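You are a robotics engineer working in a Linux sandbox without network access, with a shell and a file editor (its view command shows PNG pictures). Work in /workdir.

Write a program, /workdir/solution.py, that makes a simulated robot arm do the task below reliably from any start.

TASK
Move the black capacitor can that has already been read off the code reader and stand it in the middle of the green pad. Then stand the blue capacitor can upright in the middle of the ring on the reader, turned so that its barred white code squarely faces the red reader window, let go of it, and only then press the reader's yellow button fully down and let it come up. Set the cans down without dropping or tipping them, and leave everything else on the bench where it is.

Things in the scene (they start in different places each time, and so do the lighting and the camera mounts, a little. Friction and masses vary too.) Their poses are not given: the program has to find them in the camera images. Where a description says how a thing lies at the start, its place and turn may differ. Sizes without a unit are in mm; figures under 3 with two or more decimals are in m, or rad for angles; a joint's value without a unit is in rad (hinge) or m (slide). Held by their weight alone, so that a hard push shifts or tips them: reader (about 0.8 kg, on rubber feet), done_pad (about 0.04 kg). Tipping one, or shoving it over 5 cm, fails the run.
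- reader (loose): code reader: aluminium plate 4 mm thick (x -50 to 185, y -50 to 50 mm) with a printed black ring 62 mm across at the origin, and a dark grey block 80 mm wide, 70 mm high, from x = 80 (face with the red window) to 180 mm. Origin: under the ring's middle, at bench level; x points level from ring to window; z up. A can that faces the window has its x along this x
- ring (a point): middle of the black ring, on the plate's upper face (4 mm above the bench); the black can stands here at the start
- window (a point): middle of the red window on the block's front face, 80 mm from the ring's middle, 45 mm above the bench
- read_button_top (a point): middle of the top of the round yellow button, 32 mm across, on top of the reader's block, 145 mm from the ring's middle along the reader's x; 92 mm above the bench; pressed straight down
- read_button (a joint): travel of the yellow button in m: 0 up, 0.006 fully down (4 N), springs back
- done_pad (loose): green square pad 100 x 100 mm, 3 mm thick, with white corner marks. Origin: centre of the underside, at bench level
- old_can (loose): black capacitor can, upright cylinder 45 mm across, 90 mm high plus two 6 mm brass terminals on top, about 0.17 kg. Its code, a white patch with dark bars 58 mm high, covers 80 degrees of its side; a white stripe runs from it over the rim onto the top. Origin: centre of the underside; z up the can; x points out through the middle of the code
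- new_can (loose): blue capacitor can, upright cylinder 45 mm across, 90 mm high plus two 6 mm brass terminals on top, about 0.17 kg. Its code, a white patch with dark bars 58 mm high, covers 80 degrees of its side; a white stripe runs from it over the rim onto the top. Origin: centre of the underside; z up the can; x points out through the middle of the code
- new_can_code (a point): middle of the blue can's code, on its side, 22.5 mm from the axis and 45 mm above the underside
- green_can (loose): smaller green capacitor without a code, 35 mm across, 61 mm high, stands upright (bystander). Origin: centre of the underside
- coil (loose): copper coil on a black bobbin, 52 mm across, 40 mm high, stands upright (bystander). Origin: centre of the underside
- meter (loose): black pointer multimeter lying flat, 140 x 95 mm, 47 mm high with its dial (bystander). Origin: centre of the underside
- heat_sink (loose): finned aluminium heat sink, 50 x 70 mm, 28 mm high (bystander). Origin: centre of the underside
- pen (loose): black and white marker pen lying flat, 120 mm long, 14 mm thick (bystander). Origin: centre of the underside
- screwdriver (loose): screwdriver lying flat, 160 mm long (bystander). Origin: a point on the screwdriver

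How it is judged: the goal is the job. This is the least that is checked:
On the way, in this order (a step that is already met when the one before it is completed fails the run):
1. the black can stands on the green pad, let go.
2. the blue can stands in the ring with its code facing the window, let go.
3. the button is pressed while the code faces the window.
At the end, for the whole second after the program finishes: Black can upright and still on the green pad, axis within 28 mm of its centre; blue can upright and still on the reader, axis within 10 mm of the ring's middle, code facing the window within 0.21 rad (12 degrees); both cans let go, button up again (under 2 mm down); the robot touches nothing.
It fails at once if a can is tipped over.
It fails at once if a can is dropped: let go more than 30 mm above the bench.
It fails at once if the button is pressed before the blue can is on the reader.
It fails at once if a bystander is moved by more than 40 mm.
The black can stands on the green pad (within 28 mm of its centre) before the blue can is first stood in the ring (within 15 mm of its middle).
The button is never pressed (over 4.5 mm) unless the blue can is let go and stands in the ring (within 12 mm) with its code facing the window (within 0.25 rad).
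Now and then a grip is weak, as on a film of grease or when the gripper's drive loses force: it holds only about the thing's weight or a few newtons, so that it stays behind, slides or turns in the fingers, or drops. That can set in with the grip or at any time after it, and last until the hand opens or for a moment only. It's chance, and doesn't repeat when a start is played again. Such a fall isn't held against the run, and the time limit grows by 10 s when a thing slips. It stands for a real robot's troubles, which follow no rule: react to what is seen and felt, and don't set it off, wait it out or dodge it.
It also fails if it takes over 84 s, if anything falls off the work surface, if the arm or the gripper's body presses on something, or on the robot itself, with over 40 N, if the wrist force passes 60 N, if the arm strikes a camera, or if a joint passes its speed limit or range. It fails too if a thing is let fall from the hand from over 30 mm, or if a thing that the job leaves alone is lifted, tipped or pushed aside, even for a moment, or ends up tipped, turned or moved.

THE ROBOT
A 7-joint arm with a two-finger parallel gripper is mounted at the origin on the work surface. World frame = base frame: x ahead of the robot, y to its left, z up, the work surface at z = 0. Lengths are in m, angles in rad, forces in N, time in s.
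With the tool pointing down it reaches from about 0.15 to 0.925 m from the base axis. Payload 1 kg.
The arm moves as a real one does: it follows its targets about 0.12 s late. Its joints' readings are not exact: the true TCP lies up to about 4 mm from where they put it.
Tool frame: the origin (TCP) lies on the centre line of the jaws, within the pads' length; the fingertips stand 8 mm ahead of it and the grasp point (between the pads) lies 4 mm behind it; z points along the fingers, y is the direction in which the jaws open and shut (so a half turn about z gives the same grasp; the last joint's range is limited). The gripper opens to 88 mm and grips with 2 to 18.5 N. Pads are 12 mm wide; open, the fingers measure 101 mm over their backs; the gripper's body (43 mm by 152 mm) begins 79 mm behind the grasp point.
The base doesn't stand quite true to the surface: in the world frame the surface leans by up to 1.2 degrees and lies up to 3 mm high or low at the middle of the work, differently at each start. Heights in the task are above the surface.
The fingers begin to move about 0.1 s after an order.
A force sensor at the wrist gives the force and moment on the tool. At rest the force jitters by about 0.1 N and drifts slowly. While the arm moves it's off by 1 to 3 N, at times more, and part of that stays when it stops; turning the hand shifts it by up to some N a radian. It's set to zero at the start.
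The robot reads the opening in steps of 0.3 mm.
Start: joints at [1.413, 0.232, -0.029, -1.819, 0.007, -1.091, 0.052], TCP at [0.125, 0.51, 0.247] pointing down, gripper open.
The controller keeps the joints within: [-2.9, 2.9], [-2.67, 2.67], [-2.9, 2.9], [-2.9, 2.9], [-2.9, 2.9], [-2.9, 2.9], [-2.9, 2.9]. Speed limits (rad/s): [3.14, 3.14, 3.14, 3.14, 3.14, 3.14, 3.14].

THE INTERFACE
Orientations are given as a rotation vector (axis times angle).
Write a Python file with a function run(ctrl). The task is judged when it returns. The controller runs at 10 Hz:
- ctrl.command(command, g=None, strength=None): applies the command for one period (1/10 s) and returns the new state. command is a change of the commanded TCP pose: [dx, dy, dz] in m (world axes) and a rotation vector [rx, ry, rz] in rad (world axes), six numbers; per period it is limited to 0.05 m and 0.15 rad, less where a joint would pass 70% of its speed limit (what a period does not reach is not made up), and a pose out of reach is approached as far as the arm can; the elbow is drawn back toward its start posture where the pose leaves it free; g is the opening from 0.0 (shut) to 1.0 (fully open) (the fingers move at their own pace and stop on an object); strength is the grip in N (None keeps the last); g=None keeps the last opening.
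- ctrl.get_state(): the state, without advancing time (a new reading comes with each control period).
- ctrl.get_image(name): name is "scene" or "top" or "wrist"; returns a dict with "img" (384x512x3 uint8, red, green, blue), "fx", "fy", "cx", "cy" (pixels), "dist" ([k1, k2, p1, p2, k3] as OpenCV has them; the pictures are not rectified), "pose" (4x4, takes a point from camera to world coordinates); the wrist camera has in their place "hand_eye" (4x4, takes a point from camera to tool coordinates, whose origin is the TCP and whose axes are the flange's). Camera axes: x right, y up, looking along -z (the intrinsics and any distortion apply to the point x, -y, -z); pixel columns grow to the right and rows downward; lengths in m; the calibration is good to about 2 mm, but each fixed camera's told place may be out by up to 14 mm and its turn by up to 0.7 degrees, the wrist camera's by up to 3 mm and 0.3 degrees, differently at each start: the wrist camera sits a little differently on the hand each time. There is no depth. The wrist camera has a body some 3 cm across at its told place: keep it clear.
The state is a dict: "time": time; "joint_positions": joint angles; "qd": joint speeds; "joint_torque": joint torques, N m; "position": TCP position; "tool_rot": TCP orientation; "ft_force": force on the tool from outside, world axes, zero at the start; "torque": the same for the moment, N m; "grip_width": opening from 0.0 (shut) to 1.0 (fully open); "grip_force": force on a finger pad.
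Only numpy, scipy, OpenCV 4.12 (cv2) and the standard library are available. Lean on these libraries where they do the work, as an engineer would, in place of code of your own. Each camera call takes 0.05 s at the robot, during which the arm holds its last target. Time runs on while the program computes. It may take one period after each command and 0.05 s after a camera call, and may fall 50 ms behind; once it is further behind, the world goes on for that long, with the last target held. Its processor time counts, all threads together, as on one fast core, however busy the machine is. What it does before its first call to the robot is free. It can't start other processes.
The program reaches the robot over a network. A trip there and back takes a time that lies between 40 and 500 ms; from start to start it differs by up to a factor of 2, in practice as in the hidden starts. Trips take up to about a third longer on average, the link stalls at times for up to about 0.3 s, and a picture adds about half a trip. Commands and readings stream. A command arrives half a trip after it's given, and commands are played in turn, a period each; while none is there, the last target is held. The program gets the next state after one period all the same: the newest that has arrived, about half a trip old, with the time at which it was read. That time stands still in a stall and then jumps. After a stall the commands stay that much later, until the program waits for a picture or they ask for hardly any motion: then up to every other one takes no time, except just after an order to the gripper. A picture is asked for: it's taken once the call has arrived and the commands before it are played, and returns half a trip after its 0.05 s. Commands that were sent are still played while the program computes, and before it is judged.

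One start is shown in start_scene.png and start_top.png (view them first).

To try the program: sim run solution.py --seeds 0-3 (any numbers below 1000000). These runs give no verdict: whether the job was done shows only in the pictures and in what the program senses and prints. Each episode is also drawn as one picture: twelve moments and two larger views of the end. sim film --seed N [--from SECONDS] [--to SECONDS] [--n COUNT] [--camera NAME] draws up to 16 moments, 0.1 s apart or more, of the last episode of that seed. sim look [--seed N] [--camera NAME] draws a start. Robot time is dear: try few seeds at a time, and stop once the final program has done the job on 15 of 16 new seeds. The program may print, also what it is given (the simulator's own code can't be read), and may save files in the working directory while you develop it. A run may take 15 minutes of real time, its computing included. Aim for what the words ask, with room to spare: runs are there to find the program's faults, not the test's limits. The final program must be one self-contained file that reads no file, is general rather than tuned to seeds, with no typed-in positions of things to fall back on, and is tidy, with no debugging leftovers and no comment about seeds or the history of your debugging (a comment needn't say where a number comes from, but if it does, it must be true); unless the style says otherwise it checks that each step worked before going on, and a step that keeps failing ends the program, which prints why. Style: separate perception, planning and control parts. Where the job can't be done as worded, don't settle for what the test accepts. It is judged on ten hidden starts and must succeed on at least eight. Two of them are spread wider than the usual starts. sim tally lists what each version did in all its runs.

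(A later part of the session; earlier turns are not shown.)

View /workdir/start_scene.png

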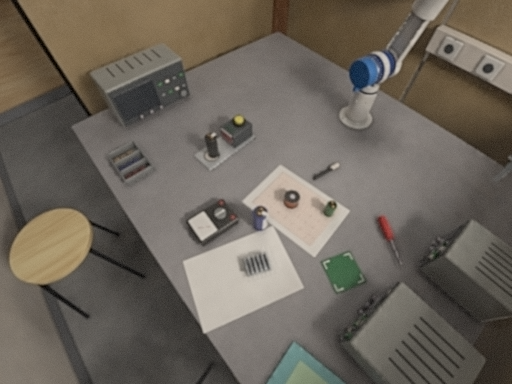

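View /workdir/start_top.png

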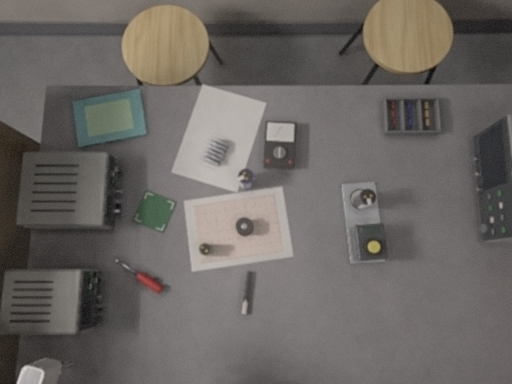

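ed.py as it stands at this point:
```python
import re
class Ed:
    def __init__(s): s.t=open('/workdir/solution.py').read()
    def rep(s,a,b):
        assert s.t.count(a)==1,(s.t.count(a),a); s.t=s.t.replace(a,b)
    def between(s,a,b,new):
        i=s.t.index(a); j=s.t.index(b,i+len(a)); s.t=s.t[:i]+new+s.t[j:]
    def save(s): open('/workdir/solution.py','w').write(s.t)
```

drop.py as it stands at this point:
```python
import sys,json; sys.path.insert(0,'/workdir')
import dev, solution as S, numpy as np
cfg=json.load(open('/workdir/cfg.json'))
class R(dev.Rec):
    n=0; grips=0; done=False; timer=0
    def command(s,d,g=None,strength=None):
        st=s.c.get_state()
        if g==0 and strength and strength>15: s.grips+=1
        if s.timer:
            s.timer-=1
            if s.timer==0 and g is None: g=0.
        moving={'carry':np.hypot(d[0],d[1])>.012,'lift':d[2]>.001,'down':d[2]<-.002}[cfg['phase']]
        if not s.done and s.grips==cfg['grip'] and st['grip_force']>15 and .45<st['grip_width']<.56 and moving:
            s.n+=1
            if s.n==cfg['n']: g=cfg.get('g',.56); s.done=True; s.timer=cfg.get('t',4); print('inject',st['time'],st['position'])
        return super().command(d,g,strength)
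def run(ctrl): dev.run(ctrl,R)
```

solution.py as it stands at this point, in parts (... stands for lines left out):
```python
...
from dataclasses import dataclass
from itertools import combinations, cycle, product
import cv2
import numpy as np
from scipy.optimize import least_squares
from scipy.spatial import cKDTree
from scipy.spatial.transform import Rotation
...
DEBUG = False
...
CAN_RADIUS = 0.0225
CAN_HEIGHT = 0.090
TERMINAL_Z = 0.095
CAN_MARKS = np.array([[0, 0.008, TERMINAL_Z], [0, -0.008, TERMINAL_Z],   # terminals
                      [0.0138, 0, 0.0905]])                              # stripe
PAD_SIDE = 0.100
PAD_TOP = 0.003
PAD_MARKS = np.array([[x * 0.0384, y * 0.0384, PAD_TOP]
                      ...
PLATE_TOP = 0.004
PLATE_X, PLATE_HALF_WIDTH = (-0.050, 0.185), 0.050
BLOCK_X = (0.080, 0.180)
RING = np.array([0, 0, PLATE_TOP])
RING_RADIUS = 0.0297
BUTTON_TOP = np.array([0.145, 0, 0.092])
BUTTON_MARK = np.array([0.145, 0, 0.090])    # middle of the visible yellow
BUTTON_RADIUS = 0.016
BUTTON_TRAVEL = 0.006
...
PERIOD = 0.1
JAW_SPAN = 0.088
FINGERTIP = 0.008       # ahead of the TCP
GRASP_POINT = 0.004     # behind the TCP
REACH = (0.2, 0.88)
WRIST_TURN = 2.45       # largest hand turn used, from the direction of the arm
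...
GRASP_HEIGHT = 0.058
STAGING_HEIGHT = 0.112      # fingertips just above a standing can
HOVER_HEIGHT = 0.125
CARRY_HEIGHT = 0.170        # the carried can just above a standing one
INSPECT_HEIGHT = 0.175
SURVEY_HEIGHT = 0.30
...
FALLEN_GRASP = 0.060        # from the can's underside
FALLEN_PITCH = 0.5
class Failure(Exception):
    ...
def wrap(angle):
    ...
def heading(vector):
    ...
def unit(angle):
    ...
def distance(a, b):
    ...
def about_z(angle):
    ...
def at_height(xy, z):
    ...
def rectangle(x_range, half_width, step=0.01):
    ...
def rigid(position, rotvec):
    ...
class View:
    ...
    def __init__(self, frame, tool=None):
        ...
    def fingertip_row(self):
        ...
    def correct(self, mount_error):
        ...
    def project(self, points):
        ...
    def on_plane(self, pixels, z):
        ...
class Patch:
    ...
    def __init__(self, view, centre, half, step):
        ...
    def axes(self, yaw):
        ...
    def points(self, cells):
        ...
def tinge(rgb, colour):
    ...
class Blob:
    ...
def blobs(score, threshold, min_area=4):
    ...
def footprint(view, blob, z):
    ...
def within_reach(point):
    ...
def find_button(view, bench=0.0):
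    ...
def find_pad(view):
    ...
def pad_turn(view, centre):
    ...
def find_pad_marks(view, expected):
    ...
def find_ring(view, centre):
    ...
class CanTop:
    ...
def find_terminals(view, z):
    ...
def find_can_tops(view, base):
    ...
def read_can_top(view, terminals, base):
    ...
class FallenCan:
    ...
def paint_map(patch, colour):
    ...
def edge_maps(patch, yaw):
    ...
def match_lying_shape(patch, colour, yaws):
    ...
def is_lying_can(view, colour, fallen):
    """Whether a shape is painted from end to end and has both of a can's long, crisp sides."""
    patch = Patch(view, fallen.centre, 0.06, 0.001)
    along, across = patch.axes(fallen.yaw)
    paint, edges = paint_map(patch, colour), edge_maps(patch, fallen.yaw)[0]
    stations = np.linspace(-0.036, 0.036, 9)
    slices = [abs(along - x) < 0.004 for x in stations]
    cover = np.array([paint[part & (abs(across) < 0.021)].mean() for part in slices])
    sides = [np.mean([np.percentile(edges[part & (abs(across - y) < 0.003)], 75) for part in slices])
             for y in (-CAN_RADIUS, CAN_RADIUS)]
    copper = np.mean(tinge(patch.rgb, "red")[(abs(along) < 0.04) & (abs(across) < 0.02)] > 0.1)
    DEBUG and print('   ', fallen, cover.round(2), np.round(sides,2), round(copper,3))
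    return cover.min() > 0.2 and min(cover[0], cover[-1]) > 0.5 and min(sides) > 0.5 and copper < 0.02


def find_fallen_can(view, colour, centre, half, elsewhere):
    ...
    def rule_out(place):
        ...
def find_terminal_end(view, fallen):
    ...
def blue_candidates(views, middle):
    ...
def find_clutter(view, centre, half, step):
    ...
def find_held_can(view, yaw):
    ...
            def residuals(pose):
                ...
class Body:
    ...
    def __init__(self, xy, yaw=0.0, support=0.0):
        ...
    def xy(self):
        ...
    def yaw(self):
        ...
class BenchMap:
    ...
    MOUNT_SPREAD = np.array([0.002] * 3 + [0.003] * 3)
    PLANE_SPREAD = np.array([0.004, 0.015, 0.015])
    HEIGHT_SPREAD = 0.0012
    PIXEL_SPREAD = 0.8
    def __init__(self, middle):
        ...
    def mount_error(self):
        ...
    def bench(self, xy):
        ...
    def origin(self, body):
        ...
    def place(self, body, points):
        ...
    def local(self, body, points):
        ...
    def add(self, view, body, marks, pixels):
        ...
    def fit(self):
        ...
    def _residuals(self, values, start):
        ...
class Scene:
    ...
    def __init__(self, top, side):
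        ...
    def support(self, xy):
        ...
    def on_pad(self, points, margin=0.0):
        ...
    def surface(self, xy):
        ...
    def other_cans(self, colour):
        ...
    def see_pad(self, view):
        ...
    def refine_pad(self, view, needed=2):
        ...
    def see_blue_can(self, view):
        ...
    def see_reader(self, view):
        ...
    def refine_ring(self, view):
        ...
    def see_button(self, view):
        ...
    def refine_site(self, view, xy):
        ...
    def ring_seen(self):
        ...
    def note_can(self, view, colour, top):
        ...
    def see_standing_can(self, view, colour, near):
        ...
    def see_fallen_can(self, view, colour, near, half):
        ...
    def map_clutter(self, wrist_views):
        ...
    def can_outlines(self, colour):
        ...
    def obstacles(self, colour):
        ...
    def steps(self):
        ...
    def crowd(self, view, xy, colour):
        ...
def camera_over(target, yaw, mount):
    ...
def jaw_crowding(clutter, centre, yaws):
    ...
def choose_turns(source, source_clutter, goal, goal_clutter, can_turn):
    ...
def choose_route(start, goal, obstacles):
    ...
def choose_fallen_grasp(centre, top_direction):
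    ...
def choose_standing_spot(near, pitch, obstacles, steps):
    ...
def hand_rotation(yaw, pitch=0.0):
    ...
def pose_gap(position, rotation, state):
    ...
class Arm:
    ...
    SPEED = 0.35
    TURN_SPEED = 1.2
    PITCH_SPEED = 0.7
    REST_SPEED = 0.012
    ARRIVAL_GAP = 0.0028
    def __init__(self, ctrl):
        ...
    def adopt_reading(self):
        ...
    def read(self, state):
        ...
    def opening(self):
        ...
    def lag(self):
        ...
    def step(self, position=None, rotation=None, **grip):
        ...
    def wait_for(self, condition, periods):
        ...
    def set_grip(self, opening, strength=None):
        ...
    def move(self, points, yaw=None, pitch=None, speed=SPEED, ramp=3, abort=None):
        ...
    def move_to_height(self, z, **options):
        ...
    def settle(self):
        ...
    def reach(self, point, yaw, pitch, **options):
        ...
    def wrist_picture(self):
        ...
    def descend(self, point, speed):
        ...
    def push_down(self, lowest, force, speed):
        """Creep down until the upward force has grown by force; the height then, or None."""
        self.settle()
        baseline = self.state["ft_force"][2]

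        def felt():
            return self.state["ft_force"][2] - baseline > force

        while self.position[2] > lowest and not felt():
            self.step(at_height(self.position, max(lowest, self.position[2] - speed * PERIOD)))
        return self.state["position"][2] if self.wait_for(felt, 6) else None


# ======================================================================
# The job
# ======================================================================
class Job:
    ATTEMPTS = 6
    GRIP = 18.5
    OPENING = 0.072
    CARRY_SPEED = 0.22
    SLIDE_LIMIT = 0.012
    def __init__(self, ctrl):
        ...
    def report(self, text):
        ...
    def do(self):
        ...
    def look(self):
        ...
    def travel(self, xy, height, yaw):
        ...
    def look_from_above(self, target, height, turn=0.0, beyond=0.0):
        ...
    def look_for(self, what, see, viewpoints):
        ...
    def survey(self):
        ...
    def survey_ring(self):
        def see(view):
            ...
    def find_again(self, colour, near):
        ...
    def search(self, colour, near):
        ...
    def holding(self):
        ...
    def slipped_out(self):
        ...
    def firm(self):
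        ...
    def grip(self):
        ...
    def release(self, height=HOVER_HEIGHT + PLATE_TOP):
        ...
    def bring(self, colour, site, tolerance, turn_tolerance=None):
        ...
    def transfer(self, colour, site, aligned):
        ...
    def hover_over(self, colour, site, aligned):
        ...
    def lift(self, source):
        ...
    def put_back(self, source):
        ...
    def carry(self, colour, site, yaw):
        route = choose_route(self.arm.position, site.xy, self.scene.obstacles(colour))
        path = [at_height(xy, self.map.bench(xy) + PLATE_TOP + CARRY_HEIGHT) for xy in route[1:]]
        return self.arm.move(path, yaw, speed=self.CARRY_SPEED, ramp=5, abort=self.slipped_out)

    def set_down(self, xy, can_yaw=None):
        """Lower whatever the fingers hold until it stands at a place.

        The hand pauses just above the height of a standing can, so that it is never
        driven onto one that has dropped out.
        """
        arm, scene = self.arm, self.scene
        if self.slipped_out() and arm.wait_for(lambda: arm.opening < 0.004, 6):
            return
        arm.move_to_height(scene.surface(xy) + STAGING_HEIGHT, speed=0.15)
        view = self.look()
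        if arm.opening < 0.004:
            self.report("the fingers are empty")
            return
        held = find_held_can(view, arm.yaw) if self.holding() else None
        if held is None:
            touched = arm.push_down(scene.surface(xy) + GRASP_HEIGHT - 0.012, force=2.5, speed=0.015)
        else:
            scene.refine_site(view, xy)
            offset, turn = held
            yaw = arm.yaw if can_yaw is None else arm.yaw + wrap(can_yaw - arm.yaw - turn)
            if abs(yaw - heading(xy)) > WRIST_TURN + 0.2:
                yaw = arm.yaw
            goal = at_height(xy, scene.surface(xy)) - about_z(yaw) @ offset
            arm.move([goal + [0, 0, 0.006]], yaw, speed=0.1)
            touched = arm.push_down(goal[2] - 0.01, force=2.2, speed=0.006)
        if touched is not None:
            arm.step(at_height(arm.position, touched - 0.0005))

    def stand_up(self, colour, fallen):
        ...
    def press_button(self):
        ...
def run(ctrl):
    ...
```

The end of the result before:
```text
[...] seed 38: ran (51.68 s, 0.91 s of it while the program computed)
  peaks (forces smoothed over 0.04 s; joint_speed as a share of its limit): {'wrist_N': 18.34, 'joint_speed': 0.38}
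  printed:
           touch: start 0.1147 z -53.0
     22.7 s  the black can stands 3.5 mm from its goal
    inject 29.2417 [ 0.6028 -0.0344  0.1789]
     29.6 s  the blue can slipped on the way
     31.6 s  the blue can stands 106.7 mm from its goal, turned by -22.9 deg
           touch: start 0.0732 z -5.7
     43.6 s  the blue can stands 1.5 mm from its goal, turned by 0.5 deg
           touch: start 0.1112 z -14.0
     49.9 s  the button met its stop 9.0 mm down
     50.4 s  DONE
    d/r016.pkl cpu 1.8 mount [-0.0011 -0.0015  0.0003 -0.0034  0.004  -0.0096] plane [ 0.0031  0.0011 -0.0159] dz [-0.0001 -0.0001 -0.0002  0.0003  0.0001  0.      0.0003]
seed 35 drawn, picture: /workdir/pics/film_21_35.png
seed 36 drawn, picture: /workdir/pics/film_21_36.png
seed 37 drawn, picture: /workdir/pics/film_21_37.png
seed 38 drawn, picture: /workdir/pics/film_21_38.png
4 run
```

```bash
cd /workdir; python3 - <<'E'
import pickle,cv2,numpy as np,solution as S,mont
np.set_printoptions(precision=3,suppress=True,linewidth=200)
ims=[];S.DEBUG=True
log,shots=pickle.load(open('d/r018.pkl','rb'))
for n,im,s in shots:
    if 28<s['time']<39:
        ims.append(im['img'][...,::-1]);v=S.View(im,S.rigid(s['position'],s['tool_rot']))
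        f=S.find_fallen_can(v,'blue',S.at_height(v.pose[:3,3],.0225),.2,[]);print(s['time'],v.pose[:3,3],f and S.find_terminal_end(v,f))
log,shots=pickle.load(open('d/r016.pkl','rb'))
for n,im,s in shots:
    if s['grip_force']>5 and s['time']<22:
        ims.append(im['img'][...,::-1]);v=S.View(im,S.rigid(s['position'],s['tool_rot']))
        print(S.find_terminals(v,s['position'][2]+.037),S.find_can_tops(v,s['position'][2]-.058))
mont.mont(ims,3,'m1.png')
E
```

View /workdir/m1.png

```text
0.63    FallenCan(centre=array([ 0.564, -0.033,  0.022]), yaw=np.float64(1.3264502315156905)) [0.05 0.05 0.13 0.87 0.93 0.94 0.93 0.85 0.81] [0.97 0.57] 0.0
0.4730.5917 [ 0.614 -0.183  0.317] None
0.85    FallenCan(centre=array([0.57 , 0.015, 0.022]), yaw=np.float64(1.3264502315156905)) [0.97 0.71 0.68 0.69 0.69 0.69 0.69 0.7  0.91] [0.74 0.38] 0.0
0.5831.7917 [ 0.599 -0.166  0.446] None
0.4933.375 [ 0.772 -0.214  0.444] None
0.4535.3917 [ 0.426 -0.118  0.443] None
0.89    FallenCan(centre=array([0.568, 0.005, 0.022]), yaw=np.float64(1.3264502315156905)) [0.95 0.79 0.79 0.79 0.79 0.79 0.76 0.84 0.95] [0.92 0.59] 0.0
37.2833 [0.667 0.1   0.442] 1.3264502315156905
0.84    FallenCan(centre=array([0.566, 0.005, 0.022]), yaw=np.float64(1.3264502315156905)) [1.   0.69 0.61 0.61 0.61 0.61 0.6  0.6  0.85] [1.   0.67] 0.0
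38.7667 [0.567 0.003 0.358] 1.3264502315156905
[(array([345.05 , 312.566]), array([ 0.543, -0.203,  0.218])), (array([301.394, 321.32 ]), array([ 0.541, -0.188,  0.218])), (array([329.038, 363.598]), array([ 0.521, -0.196,  0.218]))] [CanTop(colour='black', pixels=array([[345.05 , 312.566],
       [301.394, 321.32 ],
       [326.524, 340.354]]), centre=array([ 0.542, -0.196,  0.218]), yaw=np.float64(-3.0611751197630537))]
[(array([345.163, 312.494]), array([0.579, 0.193, 0.152])), (array([301.621, 319.837]), array([0.578, 0.209, 0.152]))] []
```

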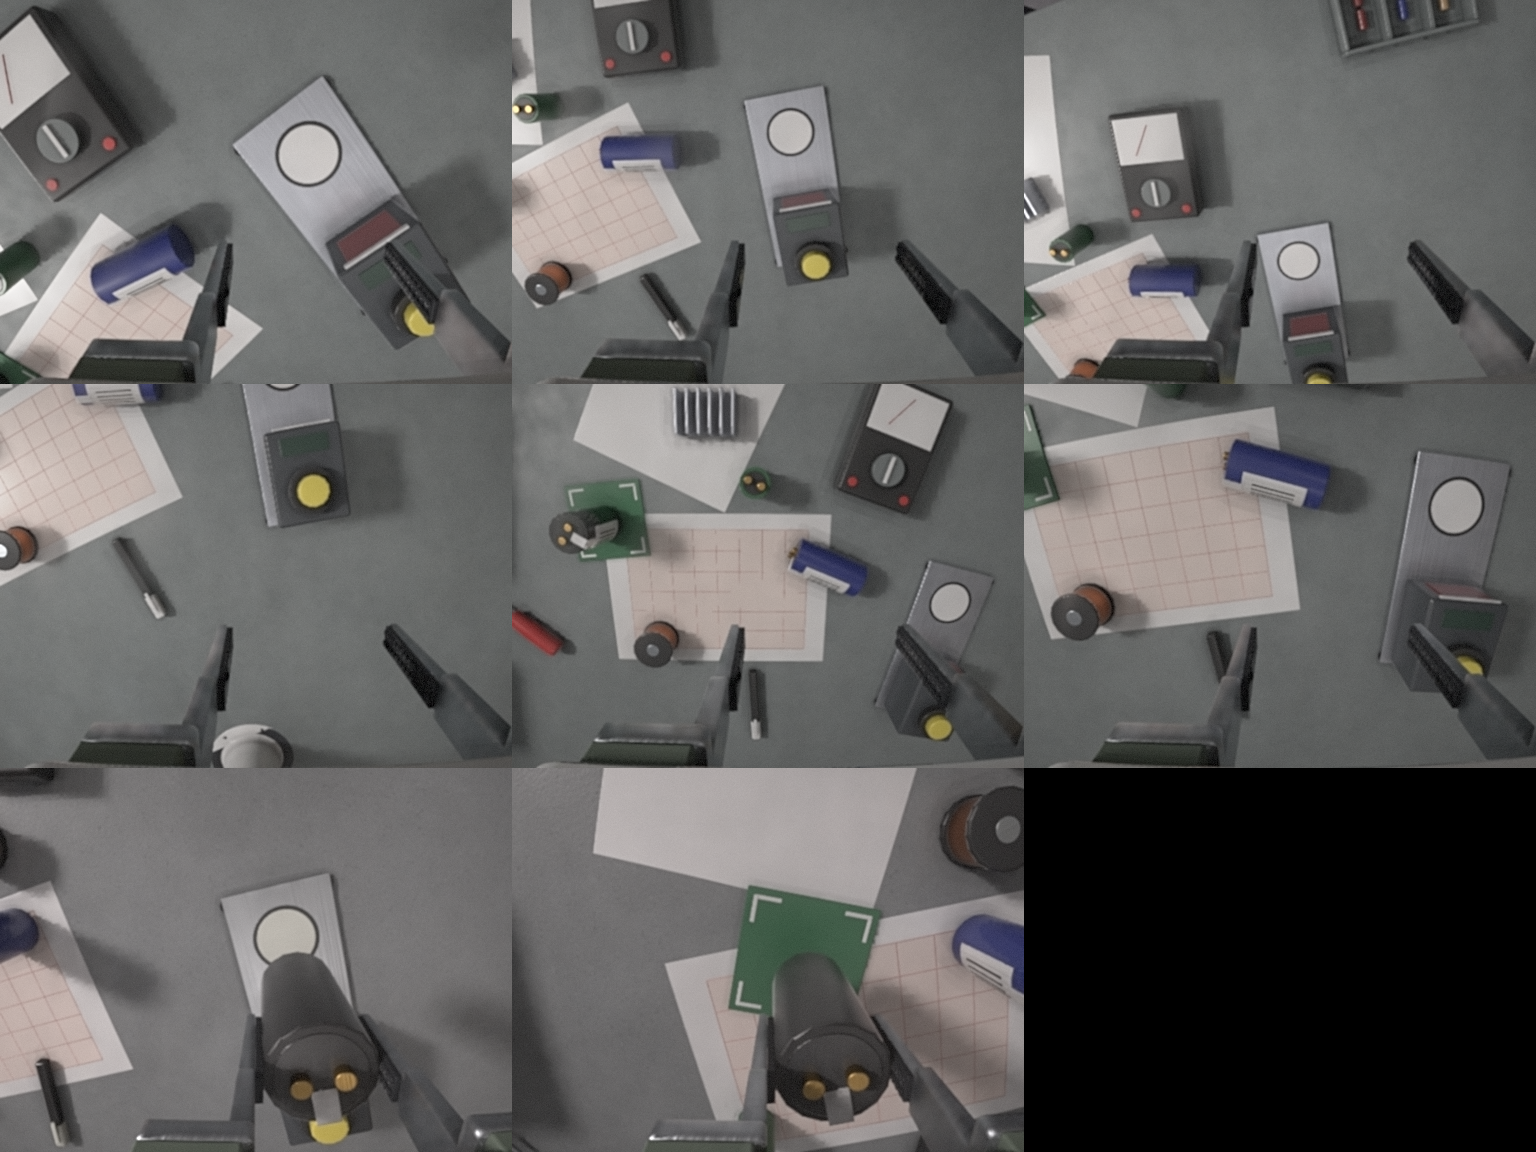

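```bash
cd /workdir; python3 - <<'E'
from ed import Ed
import re
e=Ed()
e.t=re.sub(r"^ *DEBUG.*\n","",e.t,flags=re.M)
e.rep('''    stations = np.linspace(-0.036, 0.036, 9)
    slices = [abs(along - x) < 0.004 for x in stations]
''','''    edges = np.maximum(edges, (patch.grey > 1.15) & (abs(across) < CAN_RADIUS))     # code on paper has no edge
    slices = [abs(along - x) < 0.004 for x in np.linspace(-0.036, 0.036, 9)]
''')
e.rep('''        while self.position[2] > lowest and not felt():
            self.step(at_height(self.position, max(lowest, self.position[2] - speed * PERIOD)))
        return''','''        while self.position[2] > lowest:
            self.step(at_height(self.position, max(lowest, self.position[2] - speed * PERIOD)))
            if felt():
                height = self.state["position"][2]
                if not self.wait_for(lambda: not felt(), 2):     # lasts, so it is not noise
                    return height
        return''')
e.rep("force=2.5, speed=0.015","force=4.0, speed=0.012")
e.rep('''            arm.move([goal + [0, 0, 0.006]], yaw, speed=0.1)
''','''            near, engaged = goal + [0, 0, 0.006], arm.position[2] - 0.026
            if not arm.move([at_height(near, max(near[2], engaged))], yaw, speed=0.025, abort=self.slipped_out):
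                self.report("the can dropped out of the fingers")
                arm.move_to_height(scene.surface(xy) + HOVER_HEIGHT)
                return
            arm.move([near], speed=0.1)
''')
e.rep('''        The hand pauses just above the height of a standing can, so that it is never
        driven onto one that has dropped out.
''','''        The hand pauses just above the height of a standing can and goes slowly past its
        top, so that it is not driven hard onto one that has dropped out.
''')
e.save()
E
sed -n '1,110p;520,1300p' solution.py; awk 'length>112' solution.py | wc -l; python3 -m pyflakes solution.py
```

```bash
cd /workdir; echo '{"grip":2,"phase":"down","n":9}' > cfg.json; sim run drop.py --seeds 11-12 | grep -v '^  *res'; echo '{"grip":1,"phase":"carry","n":9}' > cfg.json; sim run drop.py --seeds 15-16 | grep -v '^  *res\|^  *held'
```

```text
"""Swap the capacitor can on the code reader, then press the read button.

Perception  finds the things in pictures and fits a map of the bench to them.
Planning    chooses viewpoints, hand turns and carrying routes from that map.
Control     streams smooth and force-guarded motions to the arm.
Job         strings the steps together and checks each one.

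Lengths are in m, angles in rad, forces in N.
"""
from dataclasses import dataclass
from itertools import combinations, cycle, product

import cv2
import numpy as np
from scipy.optimize import least_squares
from scipy.spatial import cKDTree
from scipy.spatial.transform import Rotation

cv2.setNumThreads(1)

# Shapes of the things, each in its own frame.
CAN_RADIUS = 0.0225
CAN_HEIGHT = 0.090
TERMINAL_Z = 0.095
CAN_MARKS = np.array([[0, 0.008, TERMINAL_Z], [0, -0.008, TERMINAL_Z],   # terminals
                      [0.0138, 0, 0.0905]])                              # stripe
PAD_SIDE = 0.100
PAD_TOP = 0.003
PAD_MARKS = np.array([[x * 0.0384, y * 0.0384, PAD_TOP]
                      for x, y in ((1, 1), (-1, 1), (-1, -1), (1, -1))])
PLATE_TOP = 0.004
PLATE_X, PLATE_HALF_WIDTH = (-0.050, 0.185), 0.050
BLOCK_X = (0.080, 0.180)
RING = np.array([0, 0, PLATE_TOP])
RING_RADIUS = 0.0297
BUTTON_TOP = np.array([0.145, 0, 0.092])
BUTTON_MARK = np.array([0.145, 0, 0.090])    # middle of the visible yellow
BUTTON_RADIUS = 0.016
BUTTON_TRAVEL = 0.006

# The robot.
PERIOD = 0.1
JAW_SPAN = 0.088
FINGERTIP = 0.008       # ahead of the TCP
GRASP_POINT = 0.004     # behind the TCP
REACH = (0.2, 0.88)
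WRIST_TURN = 2.45       # largest hand turn used, from the direction of the arm

# Heights of the TCP above the surface that a can stands on.
GRASP_HEIGHT = 0.058
STAGING_HEIGHT = 0.112      # fingertips just above a standing can
HOVER_HEIGHT = 0.125
CARRY_HEIGHT = 0.170        # the carried can just above a standing one
INSPECT_HEIGHT = 0.175
SURVEY_HEIGHT = 0.30

# The grasp on a can that has fallen over.
FALLEN_GRASP = 0.060        # from the can's underside
FALLEN_PITCH = 0.5


class Failure(Exception):
    """A step cannot be completed."""


def wrap(angle):
    return (angle + np.pi) % (2 * np.pi) - np.pi


def heading(vector):
    return np.arctan2(vector[1], vector[0])


def unit(angle):
    return np.array([np.cos(angle), np.sin(angle)])


def distance(a, b):
    return np.linalg.norm(np.asarray(a)[..., :2] - np.asarray(b)[..., :2], axis=-1)


def about_z(angle):
    c, s = np.cos(angle), np.sin(angle)
    return np.array([[c, -s, 0], [s, c, 0], [0, 0, 1]])


def at_height(xy, z):
    return np.array([xy[0], xy[1], z])


def rectangle(x_range, half_width, step=0.01):
    """Points that cover a rectangle at z = 0."""
    x, y = np.meshgrid(np.arange(x_range[0], x_range[1] + 1e-6, step),
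                       np.arange(-half_width, half_width + 1e-6, step))
    return np.c_[x.ravel(), y.ravel(), np.zeros(x.size)]


def rigid(position, rotvec):
    matrix = np.eye(4)
    matrix[:3, :3] = cv2.Rodrigues(np.asarray(rotvec, float))[0]
    matrix[:3, 3] = position
    return matrix


# ======================================================================
# Perception
# ======================================================================

class View:
    """A colour-balanced picture together with the geometry of its camera."""
        self.mount = np.zeros(6)
        self.plane = np.zeros(3)
        self.bodies = []
        self.sightings = []

    def mount_error(self):
        return rigid(self.mount[:3], self.mount[3:])

    def bench(self, xy):
        return self.plane[0] + self.plane[1:] @ (xy[:2] - self.middle)

    def origin(self, body):
        return at_height(body.xy, self.bench(body.xy) + body.support + body.state[3])

    def place(self, body, points):
        return points @ about_z(body.yaw).T + self.origin(body)

    def local(self, body, points):
        """The x, y of bench points in a body's frame."""
        return (np.asarray(points)[..., :2] - body.xy) @ about_z(body.yaw)[:2, :2]

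    def add(self, view, body, marks, pixels):
        if body not in self.bodies:
            self.bodies.append(body)
        self.sightings.append((view, body, np.reshape(marks, (-1, 3)), np.reshape(pixels, (-1, 2))))

    def fit(self):
        start = np.concatenate([self.mount, self.plane] + [body.state for body in self.bodies])
        result = least_squares(self._residuals, start, args=(start,), loss="soft_l1", f_scale=2,
                               x_scale="jac", ftol=1e-3, max_nfev=8)
        self._residuals(result.x, start)

    def _residuals(self, values, start):
        self.mount, self.plane = values[:6], values[6:9]
        states = values[9:].reshape(-1, 4)
        for body, state in zip(self.bodies, states):
            body.state = state
        error = self.mount_error()
        parts = [self.mount / self.MOUNT_SPREAD, self.plane / self.PLANE_SPREAD,
                 states[:, 3] / self.HEIGHT_SPREAD, values - start]
        for view, body, marks, pixels in self.sightings:
            view.correct(error)
            parts.append((view.project(self.place(body, marks)) - pixels).ravel() / self.PIXEL_SPREAD)
        return np.concatenate(parts)


class Scene:
    """What is known of the things on the bench, kept up to date from wrist pictures."""

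    def __init__(self, top, side):
        self.top = top
        self.pad_guesses = [pad for pad in map(find_pad, (top, side)) if pad is not None]
        self.button_guesses = [view.on_plane(pixel, BUTTON_MARK[2])[0] for view in (top, side)
                               if (pixel := find_button(view)) is not None]
        if not self.pad_guesses:
            raise Failure("the fixed cameras show no green pad")
        if not self.button_guesses:
            raise Failure("the fixed cameras show no reader")
        self.map = BenchMap((self.pad_guesses[0] + self.button_guesses[0]) / 2)
        self.blue_guesses = blue_candidates((top, side), self.map.middle)
        self.pad = self.reader = self.pad_view = None
        self.cans = {}
        self.clutter = np.zeros((0, 2))

    def support(self, xy):
        """The thickness of what covers the bench at a place."""
        if self.reader is not None:
            x, y = self.map.local(self.reader, xy)
            if PLATE_X[0] < x < PLATE_X[1] and abs(y) < PLATE_HALF_WIDTH:
                return PLATE_TOP
        if self.pad is not None and self.on_pad(xy):
            return PAD_TOP
        return 0.0

    def on_pad(self, points, margin=0.0):
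        return abs(self.map.local(self.pad, points)).max(axis=-1) < PAD_SIDE / 2 + margin

    def surface(self, xy):
        return self.map.bench(xy) + self.support(xy)

    def other_cans(self, colour):
        return [can.xy for name, can in self.cans.items() if name != colour]

    def see_pad(self, view):
        """Enter the pad in the map; False if the view does not show it well."""
        centre = find_pad(view)
        if centre is None:
            return False
        self.pad, self.pad_view = Body(centre, pad_turn(view, centre)), view
        return self.refine_pad(view, 3)

    def refine_pad(self, view, needed=2):
        corners, pixels = find_pad_marks(view, self.map.place(self.pad, PAD_MARKS))
        if len(corners) < needed:
            return False
        self.map.add(view, self.pad, PAD_MARKS[corners], pixels)
        self.map.fit()
        return True

    def see_blue_can(self, view):
        """Enter the blue can in the map; False if the view does not show it."""
        for top in find_can_tops(view, self.map.bench(self.map.middle)):
            if top.colour == "blue":
                self.note_can(view, "blue", top)
                return True
        return False

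    def see_reader(self, view):
        """Enter the reader and the black can in the map; False unless the view shows both."""
        pixel = find_button(view)
        if pixel is None:
            return False
        button = view.on_plane(pixel, BUTTON_MARK[2])[0]
        for top in find_can_tops(view, PLATE_TOP):
            if (top.colour == "black" and abs(distance(top.centre, button) - BUTTON_TOP[0]) < 0.03
                    and distance(top.centre, self.cans["blue"].xy) > CAN_RADIUS):
                self.reader = Body(top.centre, heading(button - top.centre))
                self.map.add(view, self.reader, BUTTON_MARK, pixel)
                self.note_can(view, "black", top)
                return True
        return False

    def refine_ring(self, view):
        pixel = find_ring(view, self.map.place(self.reader, RING))
        if pixel is not None:
            self.map.add(view, self.reader, RING, pixel)
            self.map.fit()

    def see_button(self, view):
        """Where the view puts the button, taken to be up; None if it is not at its place."""
        mark = self.map.place(self.reader, BUTTON_MARK)
        pixel = find_button(view, self.map.bench(mark))
        if pixel is None:
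            return None
        place = view.on_plane(pixel, mark[2])[0]
        return place if distance(place, mark) < 0.012 else None

    def refine_site(self, view, xy):
        """Take in the ring or the pad, if the place is on one of them."""
        if distance(xy, self.reader.xy) < 0.04:
            self.refine_ring(view)
        elif self.on_pad(xy):
            self.refine_pad(view)

    def ring_seen(self):
        return any(body is self.reader and np.allclose(marks, RING)
                   for _, body, marks, _ in self.map.sightings)

    def note_can(self, view, colour, top):
        can = self.cans.get(colour)
        if can is None or distance(can.xy, top.centre) > 0.015:
            can = self.cans[colour] = Body(top.centre, top.yaw, self.support(top.centre))
        self.map.add(view, can, CAN_MARKS, top.pixels)
        self.map.fit()

    def see_standing_can(self, view, colour, near):
        """Update the can from a view; False if the view does not show it standing."""
        tops = [top for top in find_can_tops(view, self.surface(near))
                if all(distance(top.centre, xy) > 0.035 for xy in self.other_cans(colour))
                and (top.colour == colour or distance(top.centre, near) < 0.03)]
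        if not tops:
            return False
        self.note_can(view, colour, min(tops, key=lambda top: distance(top.centre, near)))
        self.refine_site(view, self.cans[colour].xy)
        return True

    def see_fallen_can(self, view, colour, near, half):
        elsewhere = [view.on_plane(view.project(at_height(xy, CAN_HEIGHT / 2)), CAN_RADIUS)[0]
                     for xy in self.other_cans(colour)]
        elsewhere.append(self.map.place(self.reader, np.array([np.mean(BLOCK_X), 0, 0])))
        centre = at_height(near, self.map.bench(near) + CAN_RADIUS)
        return find_fallen_can(view, colour, centre, half, elsewhere)

    def map_clutter(self, wrist_views):
        """Note where bystanders are, from the top camera (aligned on the pad) and the wrist."""
        shift = self.pad.xy - self.pad_guesses[0][:2]
        found = [find_clutter(self.top, at_height(self.map.middle, 0.03), 0.5, 0.008) + shift]
        found += [find_clutter(view, at_height(view.pose[:2, 3], 0.03), 0.2, 0.008)
                  for view in wrist_views]
        points = np.vstack(found)
        keep = ~self.on_pad(points, 0.015)
        for can in self.cans.values():
            keep &= distance(points, can.xy) > 0.05
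        block = self.map.place(self.reader, rectangle(BLOCK_X, PLATE_HALF_WIDTH))
        self.clutter = np.vstack([points[keep], block[:, :2]])

    def can_outlines(self, colour):
        """Points that cover the standing cans other than the named one."""
        square = rectangle((-0.02, 0.02), 0.02, 0.004)[:, :2]
        return np.vstack([np.zeros((0, 2))] + [square + xy for xy in self.other_cans(colour)])

    def obstacles(self, colour):
        return np.vstack([self.clutter, self.can_outlines(colour)])

    def steps(self):
        """Points that cover the reader's plate and the pad, whose edges would rock a can."""
        plate = self.map.place(self.reader, rectangle(PLATE_X, PLATE_HALF_WIDTH))
        pad = self.map.place(self.pad, rectangle((-PAD_SIDE / 2, PAD_SIDE / 2), PAD_SIDE / 2))
        return np.vstack([plate, pad])[:, :2]

    def crowd(self, view, xy, colour):
        """What stands close around a place, from a view taken above it."""
        points = find_clutter(view, at_height(xy, self.map.bench(xy) + 0.05), 0.11, 0.004)
        return np.vstack([points[~self.on_pad(points, 0.004)], self.can_outlines(colour)])


# ======================================================================
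# Planning
# ======================================================================

def camera_over(target, yaw, mount):
    """The TCP's x, y that put the wrist camera straight above the target."""
    return target[:2] - mount[0, 3] * unit(yaw) + mount[1, 3] * unit(yaw + np.pi / 2)


def jaw_crowding(clutter, centre, yaws):
    """For each hand turn, how much clutter lies where the fingers go."""
    offsets = clutter - centre[:2]
    offsets = offsets[np.hypot(*offsets.T) > CAN_RADIUS + 0.012]
    forward = offsets @ unit(yaws)
    sideways = offsets @ unit(yaws + np.pi / 2)
    return np.exp(-(forward / 0.025) ** 2 - (sideways / 0.065) ** 4).sum(axis=0)


def choose_turns(source, source_clutter, goal, goal_clutter, can_turn):
    """Hand yaws for picking and placing; can_turn is the turn the can needs, or None."""
    picks = heading(source) + np.linspace(-WRIST_TURN, WRIST_TURN, 49)
    if can_turn is None:
        places = heading(goal) + np.linspace(-WRIST_TURN, WRIST_TURN, 49)
        picks, places = (grid.ravel() for grid in np.meshgrid(picks[::2], places[::2]))
    else:
        picks, places = np.tile(picks, 3), np.concatenate(
            [picks + wrap(can_turn) + turns * 2 * np.pi for turns in (-1, 0, 1)])
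    pick_turn, place_turn = picks - heading(source), places - heading(goal)
    cost = (0.05 * jaw_crowding(source_clutter, source, picks)
            + 0.05 * jaw_crowding(goal_clutter, goal, places)
            + 0.3 * (pick_turn ** 2 + place_turn ** 2) + 0.3 * abs(places - picks))
    best = np.argmin(np.where(abs(place_turn) <= WRIST_TURN + 1e-6, cost, np.inf))
    return picks[best], places[best]


def choose_route(start, goal, obstacles):
    """A short smooth route that keeps off the obstacles, so that a falling can hits nothing."""
    tree = cKDTree(obstacles)
    span = goal[:2] - start[:2]
    side = unit(heading(span) + np.pi / 2) * min(np.linalg.norm(span), 0.3)
    u = np.linspace(0, 1, 30)[:, None]
    straight = start[:2] + u * span
    best, best_cost = straight, np.inf
    for first, second in product(np.linspace(-0.75, 0.75, 7), repeat=2):
        route = straight + 3 * u * (1 - u) * ((1 - u) * first + u * second) * side
        nearness = np.clip(1 - tree.query(route)[0] / 0.07, 0, 1)
        cost = distance(route[1:], route[:-1]).sum() * (1 + 8 * np.mean(nearness ** 2))
< truncated lines 364-546 >
...===========================================

class Job:
    ATTEMPTS = 6
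    GRIP = 18.5
    OPENING = 0.072
    CARRY_SPEED = 0.22
    SLIDE_LIMIT = 0.012

    def __init__(self, ctrl):
        self.ctrl = ctrl
        self.arm = Arm(ctrl)
        self.scene = self.map = self.mount = None
        self.mount_known = False

    def report(self, text):
        print(f"{self.arm.state['time']:5.1f} s  {text}")

    def do(self):
        self.survey()
        self.bring("black", self.scene.pad, tolerance=0.012)
        if not self.scene.ring_seen():
            self.survey_ring()
        self.bring("blue", self.scene.reader, tolerance=0.006, turn_tolerance=0.1)
        self.press_button()

    # ---- looking

    def look(self):
        view = View(*self.arm.wrist_picture())
        view.correct(self.map.mount_error())
        return view

    def travel(self, xy, height, yaw):
        """Go to a height above a place with the empty hand, keeping above the cans."""
        here = self.arm.position
        goal = at_height(xy, self.scene.surface(xy) + height)
        rise = [here + [0, 0, 0.02]] if distance(here, goal) > 0.1 else []
        self.arm.move(rise + [goal], yaw, 0.0)

    def look_from_above(self, target, height, turn=0.0, beyond=0.0):
        """A picture from straight above the target, or from a little beyond it."""
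        yaw = heading(target) + turn
        self.travel(camera_over(target[:2] + beyond * unit(yaw), yaw, self.mount), height, yaw)
        return self.look()

    def look_for(self, what, see, viewpoints):
        for viewpoint in viewpoints:
            view = self.look_from_above(*viewpoint)
            if see(view):
                return view
        raise Failure(f"the wrist camera does not find {what}")

    def survey(self):
        """Find the pad, the cans, the reader and the bystanders."""
        scene = self.scene = Scene(View(self.ctrl.get_image("top")), View(self.ctrl.get_image("scene")))
        self.map = scene.map
        self.mount = np.array(self.ctrl.get_image("wrist")["hand_eye"])
        self.arm.set_grip(self.OPENING)
        blue_places = scene.blue_guesses[:1] + [self.map.middle] + scene.blue_guesses[:3]
        views = [
            self.look_for("the green pad", scene.see_pad,
                          [(guess, INSPECT_HEIGHT + 0.04, turn, 0.03)
                           for guess, turn in zip(cycle(scene.pad_guesses), (0, -0.8, 0.8))]),
            self.look_for("the blue can", scene.see_blue_can,
                          [(guess, SURVEY_HEIGHT, turn, beyond) for guess, (turn, beyond)
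                           in zip(blue_places, cycle([(0, 0.03), (0, 0.15), (0.8, 0.1)]))]),
            self.look_for("the reader with the black can on it", scene.see_reader,
                          [(guess, SURVEY_HEIGHT, turn, 0.12)
                           for guess, turn in zip(cycle(scene.button_guesses), (0, 0.8, -0.8, 2.3))])]
        scene.map_clutter(views)

    def survey_ring(self):
        def see(view):
            self.scene.refine_ring(view)
            return self.scene.ring_seen()

        self.look_for("the ring", see, [(self.scene.reader.xy, INSPECT_HEIGHT, turn, 0.05) for turn in (0, 1)])

    def find_again(self, colour, near):
        """Find a can that was let go or lost near a place; stand it up if it has fallen over."""
        for _ in range(self.ATTEMPTS):
            if self.scene.see_standing_can(self.look(), colour, near):
                return
            fallen = self.search(colour, near)
            if fallen is None:
                return
            self.report(f"the {colour} can has fallen over")
            near = self.stand_up(colour, fallen)
        raise Failure(f"the {colour} can could not be stood up again")

    def search(self, colour, near):
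        """Look around a place; None if the can stands there, or else how it lies."""
        radial, sideways = unit(heading(near)), unit(heading(near) + np.pi / 2)
        for offset in (0 * radial, 0.18 * radial, -0.18 * radial, 0.25 * sideways, -0.25 * sideways):
            place = near[:2] + offset
            if not within_reach(place):
                continue
            view = self.look_from_above(place, SURVEY_HEIGHT, beyond=0.06)
            if self.scene.see_standing_can(view, colour, place):
                return None
            fallen = self.scene.see_fallen_can(view, colour, place, 0.24)
            for along in (0, 0, 0.06, -0.06, 0):
                if fallen is None or not within_reach(fallen.centre):
                    break
                before = fallen.centre
                view = self.look_from_above(before[:2] + along * unit(fallen.yaw), INSPECT_HEIGHT + 0.04)
                if self.scene.see_standing_can(view, colour, before):
                    return None
                fallen = self.scene.see_fallen_can(view, colour, before, 0.09)
                if fallen is not None and distance(fallen.centre, before) < 0.006:
                    direction = find_terminal_end(view, fallen)
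                    if direction is not None:
                        return FallenCan(fallen.centre, direction)
        raise Failure(f"the {colour} can is lost")

    # ---- the fingers

    def holding(self):
        return abs(self.arm.opening - 2 * CAN_RADIUS) < 0.004

    def slipped_out(self):
        return not self.holding()

    def firm(self):
        return self.holding() and self.arm.state["grip_force"] > 0.7 * self.GRIP

    def grip(self):
        self.arm.step()
        self.arm.set_grip(0, self.GRIP)
        if self.arm.wait_for(self.firm, 16):
            return True
        self.report("the grip is not firm")
        return False

    def release(self, height=HOVER_HEIGHT + PLATE_TOP):
        """Open the fingers and rise clear of the can."""
        arm = self.arm
        arm.set_grip(self.OPENING)
        if not arm.wait_for(lambda: arm.opening > self.OPENING - 0.012, 25):
            raise Failure("the gripper does not open")
        arm.move_to_height(max(self.map.bench(arm.position) + height, arm.position[2]), speed=0.2)

    # ---- moving a can

    def bring(self, colour, site, tolerance, turn_tolerance=None):
        """Stand a can on a site, over again until a picture shows it there."""
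        for attempt in range(self.ATTEMPTS):
            left_at = self.transfer(colour, site, aligned=turn_tolerance is not None)
            self.find_again(colour, left_at)
            can = self.scene.cans[colour]
            error, turn = distance(can.xy, site.xy), wrap(can.yaw - site.yaw)
            self.report(f"the {colour} can stands {1000 * error:.1f} mm from its goal"
                        + (f", turned by {np.degrees(turn):.1f} deg" if turn_tolerance else ""))
            slack = 1.0 if attempt < 2 else 1.3
            if error < slack * tolerance and (turn_tolerance is None or abs(turn) < slack * turn_tolerance):
                return
        raise Failure(f"the {colour} can could not be stood in its place")

    def transfer(self, colour, site, aligned):
        """One try at picking and placing; returns about where the can was left."""
        place_yaw = self.hover_over(colour, site, aligned)
        source = self.map.origin(self.scene.cans.pop(colour))
        if place_yaw is None:
            return source
        if not (self.arm.descend(source + [0, 0, GRASP_HEIGHT], speed=0.15) and self.grip()):
            self.release()
            return source
        if not self.lift(source):
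            self.report(f"the grip on the {colour} can is weak")
            self.put_back(source)
        elif self.carry(colour, site, place_yaw):
            self.set_down(site.xy, site.yaw if aligned else None)
        else:
            self.report(f"the {colour} can slipped on the way")
            self.set_down(self.arm.state["position"])
        self.release()
        return self.arm.position

    def hover_over(self, colour, site, aligned):
        """Measure the can from two sides, ending above it; the yaw for placing, or None if unseen."""
        scene = self.scene
        source = scene.cans[colour].xy
        # The first can is viewed with the hand well turned, which reveals the camera's mounting error.
        turn = np.clip(self.arm.yaw - heading(source), -1, 1) if self.mount_known else 1.2
        self.mount_known = True
        view = self.look_from_above(source, INSPECT_HEIGHT, turn)
        seen = scene.see_standing_can(view, colour, source)
        can = scene.cans[colour]
        at_site = scene.crowd(scene.pad_view, site.xy, colour) if site is scene.pad else scene.obstacles(colour)
        pick_yaw, place_yaw = choose_turns(can.xy, scene.crowd(view, can.xy, colour), site.xy, at_site,
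                                           site.yaw - can.yaw if aligned else None)
        self.travel(can.xy, HOVER_HEIGHT, pick_yaw)
        seen |= scene.see_standing_can(self.look(), colour, can.xy)
        if not seen:
            return None
        offset = scene.cans[colour].xy - self.arm.position[:2]
        if np.linalg.norm(offset) > 0.005:
            self.arm.move([self.arm.position + at_height(offset, 0)])
        return place_yaw

    def lift(self, source):
        """Raise the gripped can; True if it came along and sits firmly where it was gripped."""
        arm = self.arm
        if not arm.move_to_height(source[2] + CARRY_HEIGHT, speed=0.15, abort=lambda: not self.firm()):
            return False
        view = self.look()
        self.scene.refine_site(view, source)
        held = find_held_can(view, arm.yaw)
        return self.firm() and (held is None or held[0][2] > -GRASP_HEIGHT - self.SLIDE_LIMIT)

    def put_back(self, source):
        """Undo a lift. While the pads still overlap the can, the hand can go straight back."""
        if self.arm.position[2] - source[2] < GRASP_HEIGHT + 0.03:
            self.arm.move_to_height(source[2] + GRASP_HEIGHT, speed=0.08)
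            self.arm.settle()
        else:
            self.set_down(source)

    def carry(self, colour, site, yaw):
        route = choose_route(self.arm.position, site.xy, self.scene.obstacles(colour))
        path = [at_height(xy, self.map.bench(xy) + PLATE_TOP + CARRY_HEIGHT) for xy in route[1:]]
        return self.arm.move(path, yaw, speed=self.CARRY_SPEED, ramp=5, abort=self.slipped_out)

    def set_down(self, xy, can_yaw=None):
        """Lower whatever the fingers hold until it stands at a place.

        The hand pauses just above the height of a standing can and goes slowly past its
        top, so that it is not driven hard onto one that has dropped out.
        """
        arm, scene = self.arm, self.scene
        if self.slipped_out() and arm.wait_for(lambda: arm.opening < 0.004, 6):
            return
        arm.move_to_height(scene.surface(xy) + STAGING_HEIGHT, speed=0.15)
        view = self.look()
        if arm.opening < 0.004:
            self.report("the fingers are empty")
            return
        held = find_held_can(view, arm.yaw) if self.holding() else None
        if held is None:
            touched = arm.push_down(scene.surface(xy) + GRASP_HEIGHT - 0.012, force=4.0, speed=0.012)
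        else:
            scene.refine_site(view, xy)
            offset, turn = held
            yaw = arm.yaw if can_yaw is None else arm.yaw + wrap(can_yaw - arm.yaw - turn)
            if abs(yaw - heading(xy)) > WRIST_TURN + 0.2:
                yaw = arm.yaw
            goal = at_height(xy, scene.surface(xy)) - about_z(yaw) @ offset
            near, engaged = goal + [0, 0, 0.006], arm.position[2] - 0.026
            if not arm.move([at_height(near, max(near[2], engaged))], yaw, speed=0.025, abort=self.slipped_out):
                self.report("the can dropped out of the fingers")
                arm.move_to_height(scene.surface(xy) + HOVER_HEIGHT)
                return
            arm.move([near], speed=0.1)
            touched = arm.push_down(goal[2] - 0.01, force=2.2, speed=0.006)
        if touched is not None:
            arm.step(at_height(arm.position, touched - 0.0005))

    def stand_up(self, colour, fallen):
        """Turn a lying can onto its base on a free spot; returns about where it was left."""
        arm, scene = self.arm, self.scene
        yaw, pitch = choose_fallen_grasp(fallen.centre, fallen.yaw)
        hold = fallen.centre[:2] + (FALLEN_GRASP - CAN_HEIGHT / 2) * unit(fallen.yaw)
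        grasp = (at_height(hold, scene.surface(hold) + CAN_RADIUS + 0.002)
                 + hand_rotation(yaw, pitch).apply([0, 0, GRASP_POINT]))
        high = self.map.bench(hold) + CARRY_HEIGHT + 0.01
        arm.set_grip(self.OPENING - 0.006)
        arm.move([at_height(grasp, high)], yaw)
        arm.reach(at_height(grasp, high - 0.05), yaw, pitch)
        if (arm.descend(grasp, speed=0.08) and self.grip()
                and arm.move_to_height(high, speed=0.15, abort=self.slipped_out)):
            pitch -= np.sign(pitch) * np.pi / 2
            spot, yaw = choose_standing_spot(hold, pitch, scene.obstacles(colour), scene.steps())
            goal = (at_height(spot, self.map.bench(spot) + FALLEN_GRASP)
                    + hand_rotation(yaw, pitch).apply([0, 0, GRASP_POINT]))
            arm.move([at_height(goal, high)], yaw, 0.0, speed=self.CARRY_SPEED)
            arm.reach(at_height(goal, high), yaw, pitch)
            if self.holding() and arm.descend(goal + [0, 0, 0.008], speed=0.12):
                arm.push_down(goal[2] - 0.012, force=3.0, speed=0.01)
        self.release(INSPECT_HEIGHT - 0.015)
        arm.reach(arm.position, arm.yaw, 0.0)
        return arm.position

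    # ---- the button

    def press_button(self):
        arm, scene = self.arm, self.scene
        top = self.map.place(scene.reader, BUTTON_TOP) + [0, 0, FINGERTIP]
        above = top + [0, 0, 0.045]
        arm.set_grip(0, self.GRIP)
        arm.move([above], heading(top) + np.clip(arm.yaw - heading(top), -2, 2))
        before = scene.see_button(self.look())
        if not arm.wait_for(lambda: arm.opening < 0.004, 10):
            raise Failure("the fingers do not shut")
        for _ in range(2):
            arm.move([top + [0, 0, 0.005]], speed=0.1)
            stop = arm.push_down(top[2] - BUTTON_TRAVEL - 0.012, force=7.5, speed=0.006)
            arm.move([above], speed=0.1)
            arm.settle()
            if stop is not None and stop < top[2]:
                break
        else:
            raise Failure("the button's end stop was not felt")
        self.report(f"the button met its stop {1000 * (top[2] - stop):.1f} mm down")
        # The camera looks at a slant, so a button that stayed down would seem shifted.
        after = scene.see_button(self.look())
        if before is None or after is None or distance(before, after) > 0.002:
            raise Failure("the button is not seen to be up again")


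def run(ctrl):
    job = Job(ctrl)
    try:
        job.do()
    except Failure as failure:
        job.report(f"giving up: {failure}")
    else:
        job.report("done")
0
```

```text
seed 11: ran (58.68 s, 1.46 s of it while the program computed)
  peaks (forces smoothed over 0.04 s; joint_speed as a share of its limit): {'wrist_N': 22.77, 'joint_speed': 0.44}
  printed:
           held (array([  0. ,   1.4, -57.3]), np.float64(2.223))
           held (array([ -0.3,   1.3, -58. ]), np.float64(2.225))
           touch: start 0.0646 z -8.0
     21.5 s  the black can stands 2.7 mm from its goal
           held (array([ -0.1,   0.8, -57.8]), np.float64(-2.161))
           held (array([ -0.1,   1.1, -57.1]), np.float64(-2.156))
    inject 33.0167 [ 0.5744 -0.0282  0.1149]
     33.4 s  the can dropped out of the fingers
     35.5 s  the blue can stands 10.1 mm from its goal, turned by -11.3 deg
           held (array([ -0. ,   0.7, -58.7]), np.float64(2.203))
           held (array([ -0.1,   0.6, -58.9]), np.float64(2.205))
           touch: start 0.0683 z -7.5
     50.0 s  the blue can stands 1.8 mm from its goal, turned by -0.3 deg
           touch: start 0.1051 z -13.8
     56.9 s  the button met its stop 8.8 mm down
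     57.3 s  DONE
    d/r019.pkl cpu 2.7 mount [-0.0019 -0.0015 -0.0012 -0.0008  0.0028 -0.0079] plane [-0.0028  0.0084 -0.0081] dz [ 0.0004 -0.0011  0.0008  0.0001  0.     -0.0003 -0.    ]
seed 12: ran (69.3 s, 2.4 s of it while the program computed)
  peaks (forces smoothed over 0.04 s; joint_speed as a share of its limit): {'wrist_N': 6.11, 'joint_speed': 0.51}
  printed:
           held (array([  0.3,   1.9, -56.9]), np.float64(2.653))
           held (array([ -0.2,   1.5, -57.8]), np.float64(2.663))
           touch: start 0.0687 z -7.4
     21.1 s  the black can stands 2.8 mm from its goal
           held (array([  0.1,   0.8, -56.6]), np.float64(-2.796))
           held (array([ -0. ,   0.9, -56.6]), np.float64(-2.793))
    inject 32.35 [0.507  0.0064 0.1192]
     32.8 s  the can dropped out of the fingers
     37.6 s  the blue can stands 67.3 mm from its goal, turned by -6.7 deg
           held None
           held None
           touch: start 0.1190 z -56.3
    Traceback (most recent call last):
      File "/workdir/dev.py", line 25, in run
        try: job.do(); job.report('DONE')
             ~~~~~~^^
      File "/workdir/solution.py", line 978, in do
        self.bring("blue", self.scene.reader, tolerance=0.006, turn_tolerance=0.1)
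        ~~~~~~~~~~^^^^^^^^^^^^^^^^^^^^^^^^^^^^^^^^^^^^^^^^^^^^^^^^^^^^^^^^^^^^^^^^
      File "/workdir/solution.py", line 1104, in bring
        self.find_again(colour, left_at)
        ~~~~~~~~~~~~~~~^^^^^^^^^^^^^^^^^
      File "/workdir/solution.py", line 1039, in find_again
        fallen = self.search(colour, near)
      File "/workdir/solution.py", line 1069, in search
        raise Failure(f"the {colour} can is lost")
    solution.Failure: the blue can is lost
    d/r020.pkl cpu 3.9 mount [-0.0014  0.0012  0.0007 -0.0014  0.0074 -0.0092] plane [ 0.0014  0.0101 -0.0077] dz [ 0.0001 -0.0006  0.0007  0.0008  0.0001 -0.001 ]
seed 11 drawn, picture: /workdir/pics/film_23_11.png
seed 12 drawn, picture: /workdir/pics/film_23_12.png
2 run
seed 15: ran (27.05 s, 1.56 s of it while the program computed)
  peaks (forces smoothed over 0.04 s; joint_speed as a share of its limit): {'wrist_N': 2.66, 'joint_speed': 0.41}
  printed:
    inject 13.475 [0.6425 0.0407 0.174 ]
     13.9 s  the black can slipped on the way
    Traceback (most recent call last):
      File "/workdir/dev.py", line 25, in run
        try: job.do(); job.report('DONE')
             ~~~~~~^^
      File "/workdir/solution.py", line 975, in do
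        self.bring("black", self.scene.pad, tolerance=0.012)
        ~~~~~~~~~~^^^^^^^^^^^^^^^^^^^^^^^^^^^^^^^^^^^^^^^^^^
      File "/workdir/solution.py", line 1104, in bring
        self.find_again(colour, left_at)
        ~~~~~~~~~~~~~~~^^^^^^^^^^^^^^^^^
      File "/workdir/solution.py", line 1039, in find_again
        fallen = self.search(colour, near)
      File "/workdir/solution.py", line 1069, in search
        raise Failure(f"the {colour} can is lost")
    solution.Failure: the black can is lost
    d/r021.pkl cpu 2.1 mount [ 0.0018 -0.0001  0.     -0.0006  0.0004 -0.001 ] plane [ 0.0001 -0.003   0.0101] dz [ 0.0002 -0.     -0.0004  0.0002]
seed 16: ran (75.01 s, 1.47 s of it while the program computed)
  peaks (forces smoothed over 0.04 s; joint_speed as a share of its limit): {'wrist_N': 15.28, 'joint_speed': 0.39}
  printed:
    inject 13.625 [ 0.589  -0.0454  0.1805]
     14.0 s  the black can slipped on the way
     18.6 s  the black can has fallen over
           touch: start 0.0699 z -10.0
     38.2 s  the black can stands 193.3 mm from its goal
           touch: start 0.0695 z -6.6
     52.0 s  the black can stands 2.3 mm from its goal
           touch: start 0.0745 z -5.6
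     66.9 s  the blue can stands 1.1 mm from its goal, turned by 0.0 deg
           touch: start 0.1125 z -12.6
     73.2 s  the button met its stop 7.6 mm down
     73.7 s  DONE
    d/r022.pkl cpu 2.8 mount [-0.0009 -0.0017  0.0005 -0.0036  0.0049 -0.0111] plane [ 0.0043  0.0033 -0.0098] dz [ 0.0003 -0.0002  0.0004  0.0001 -0.0004  0.0001  0.    ]
seed 15 drawn, picture: /workdir/pics/film_25_15.png
seed 16 drawn, picture: /workdir/pics/film_25_16.png
2 run
```

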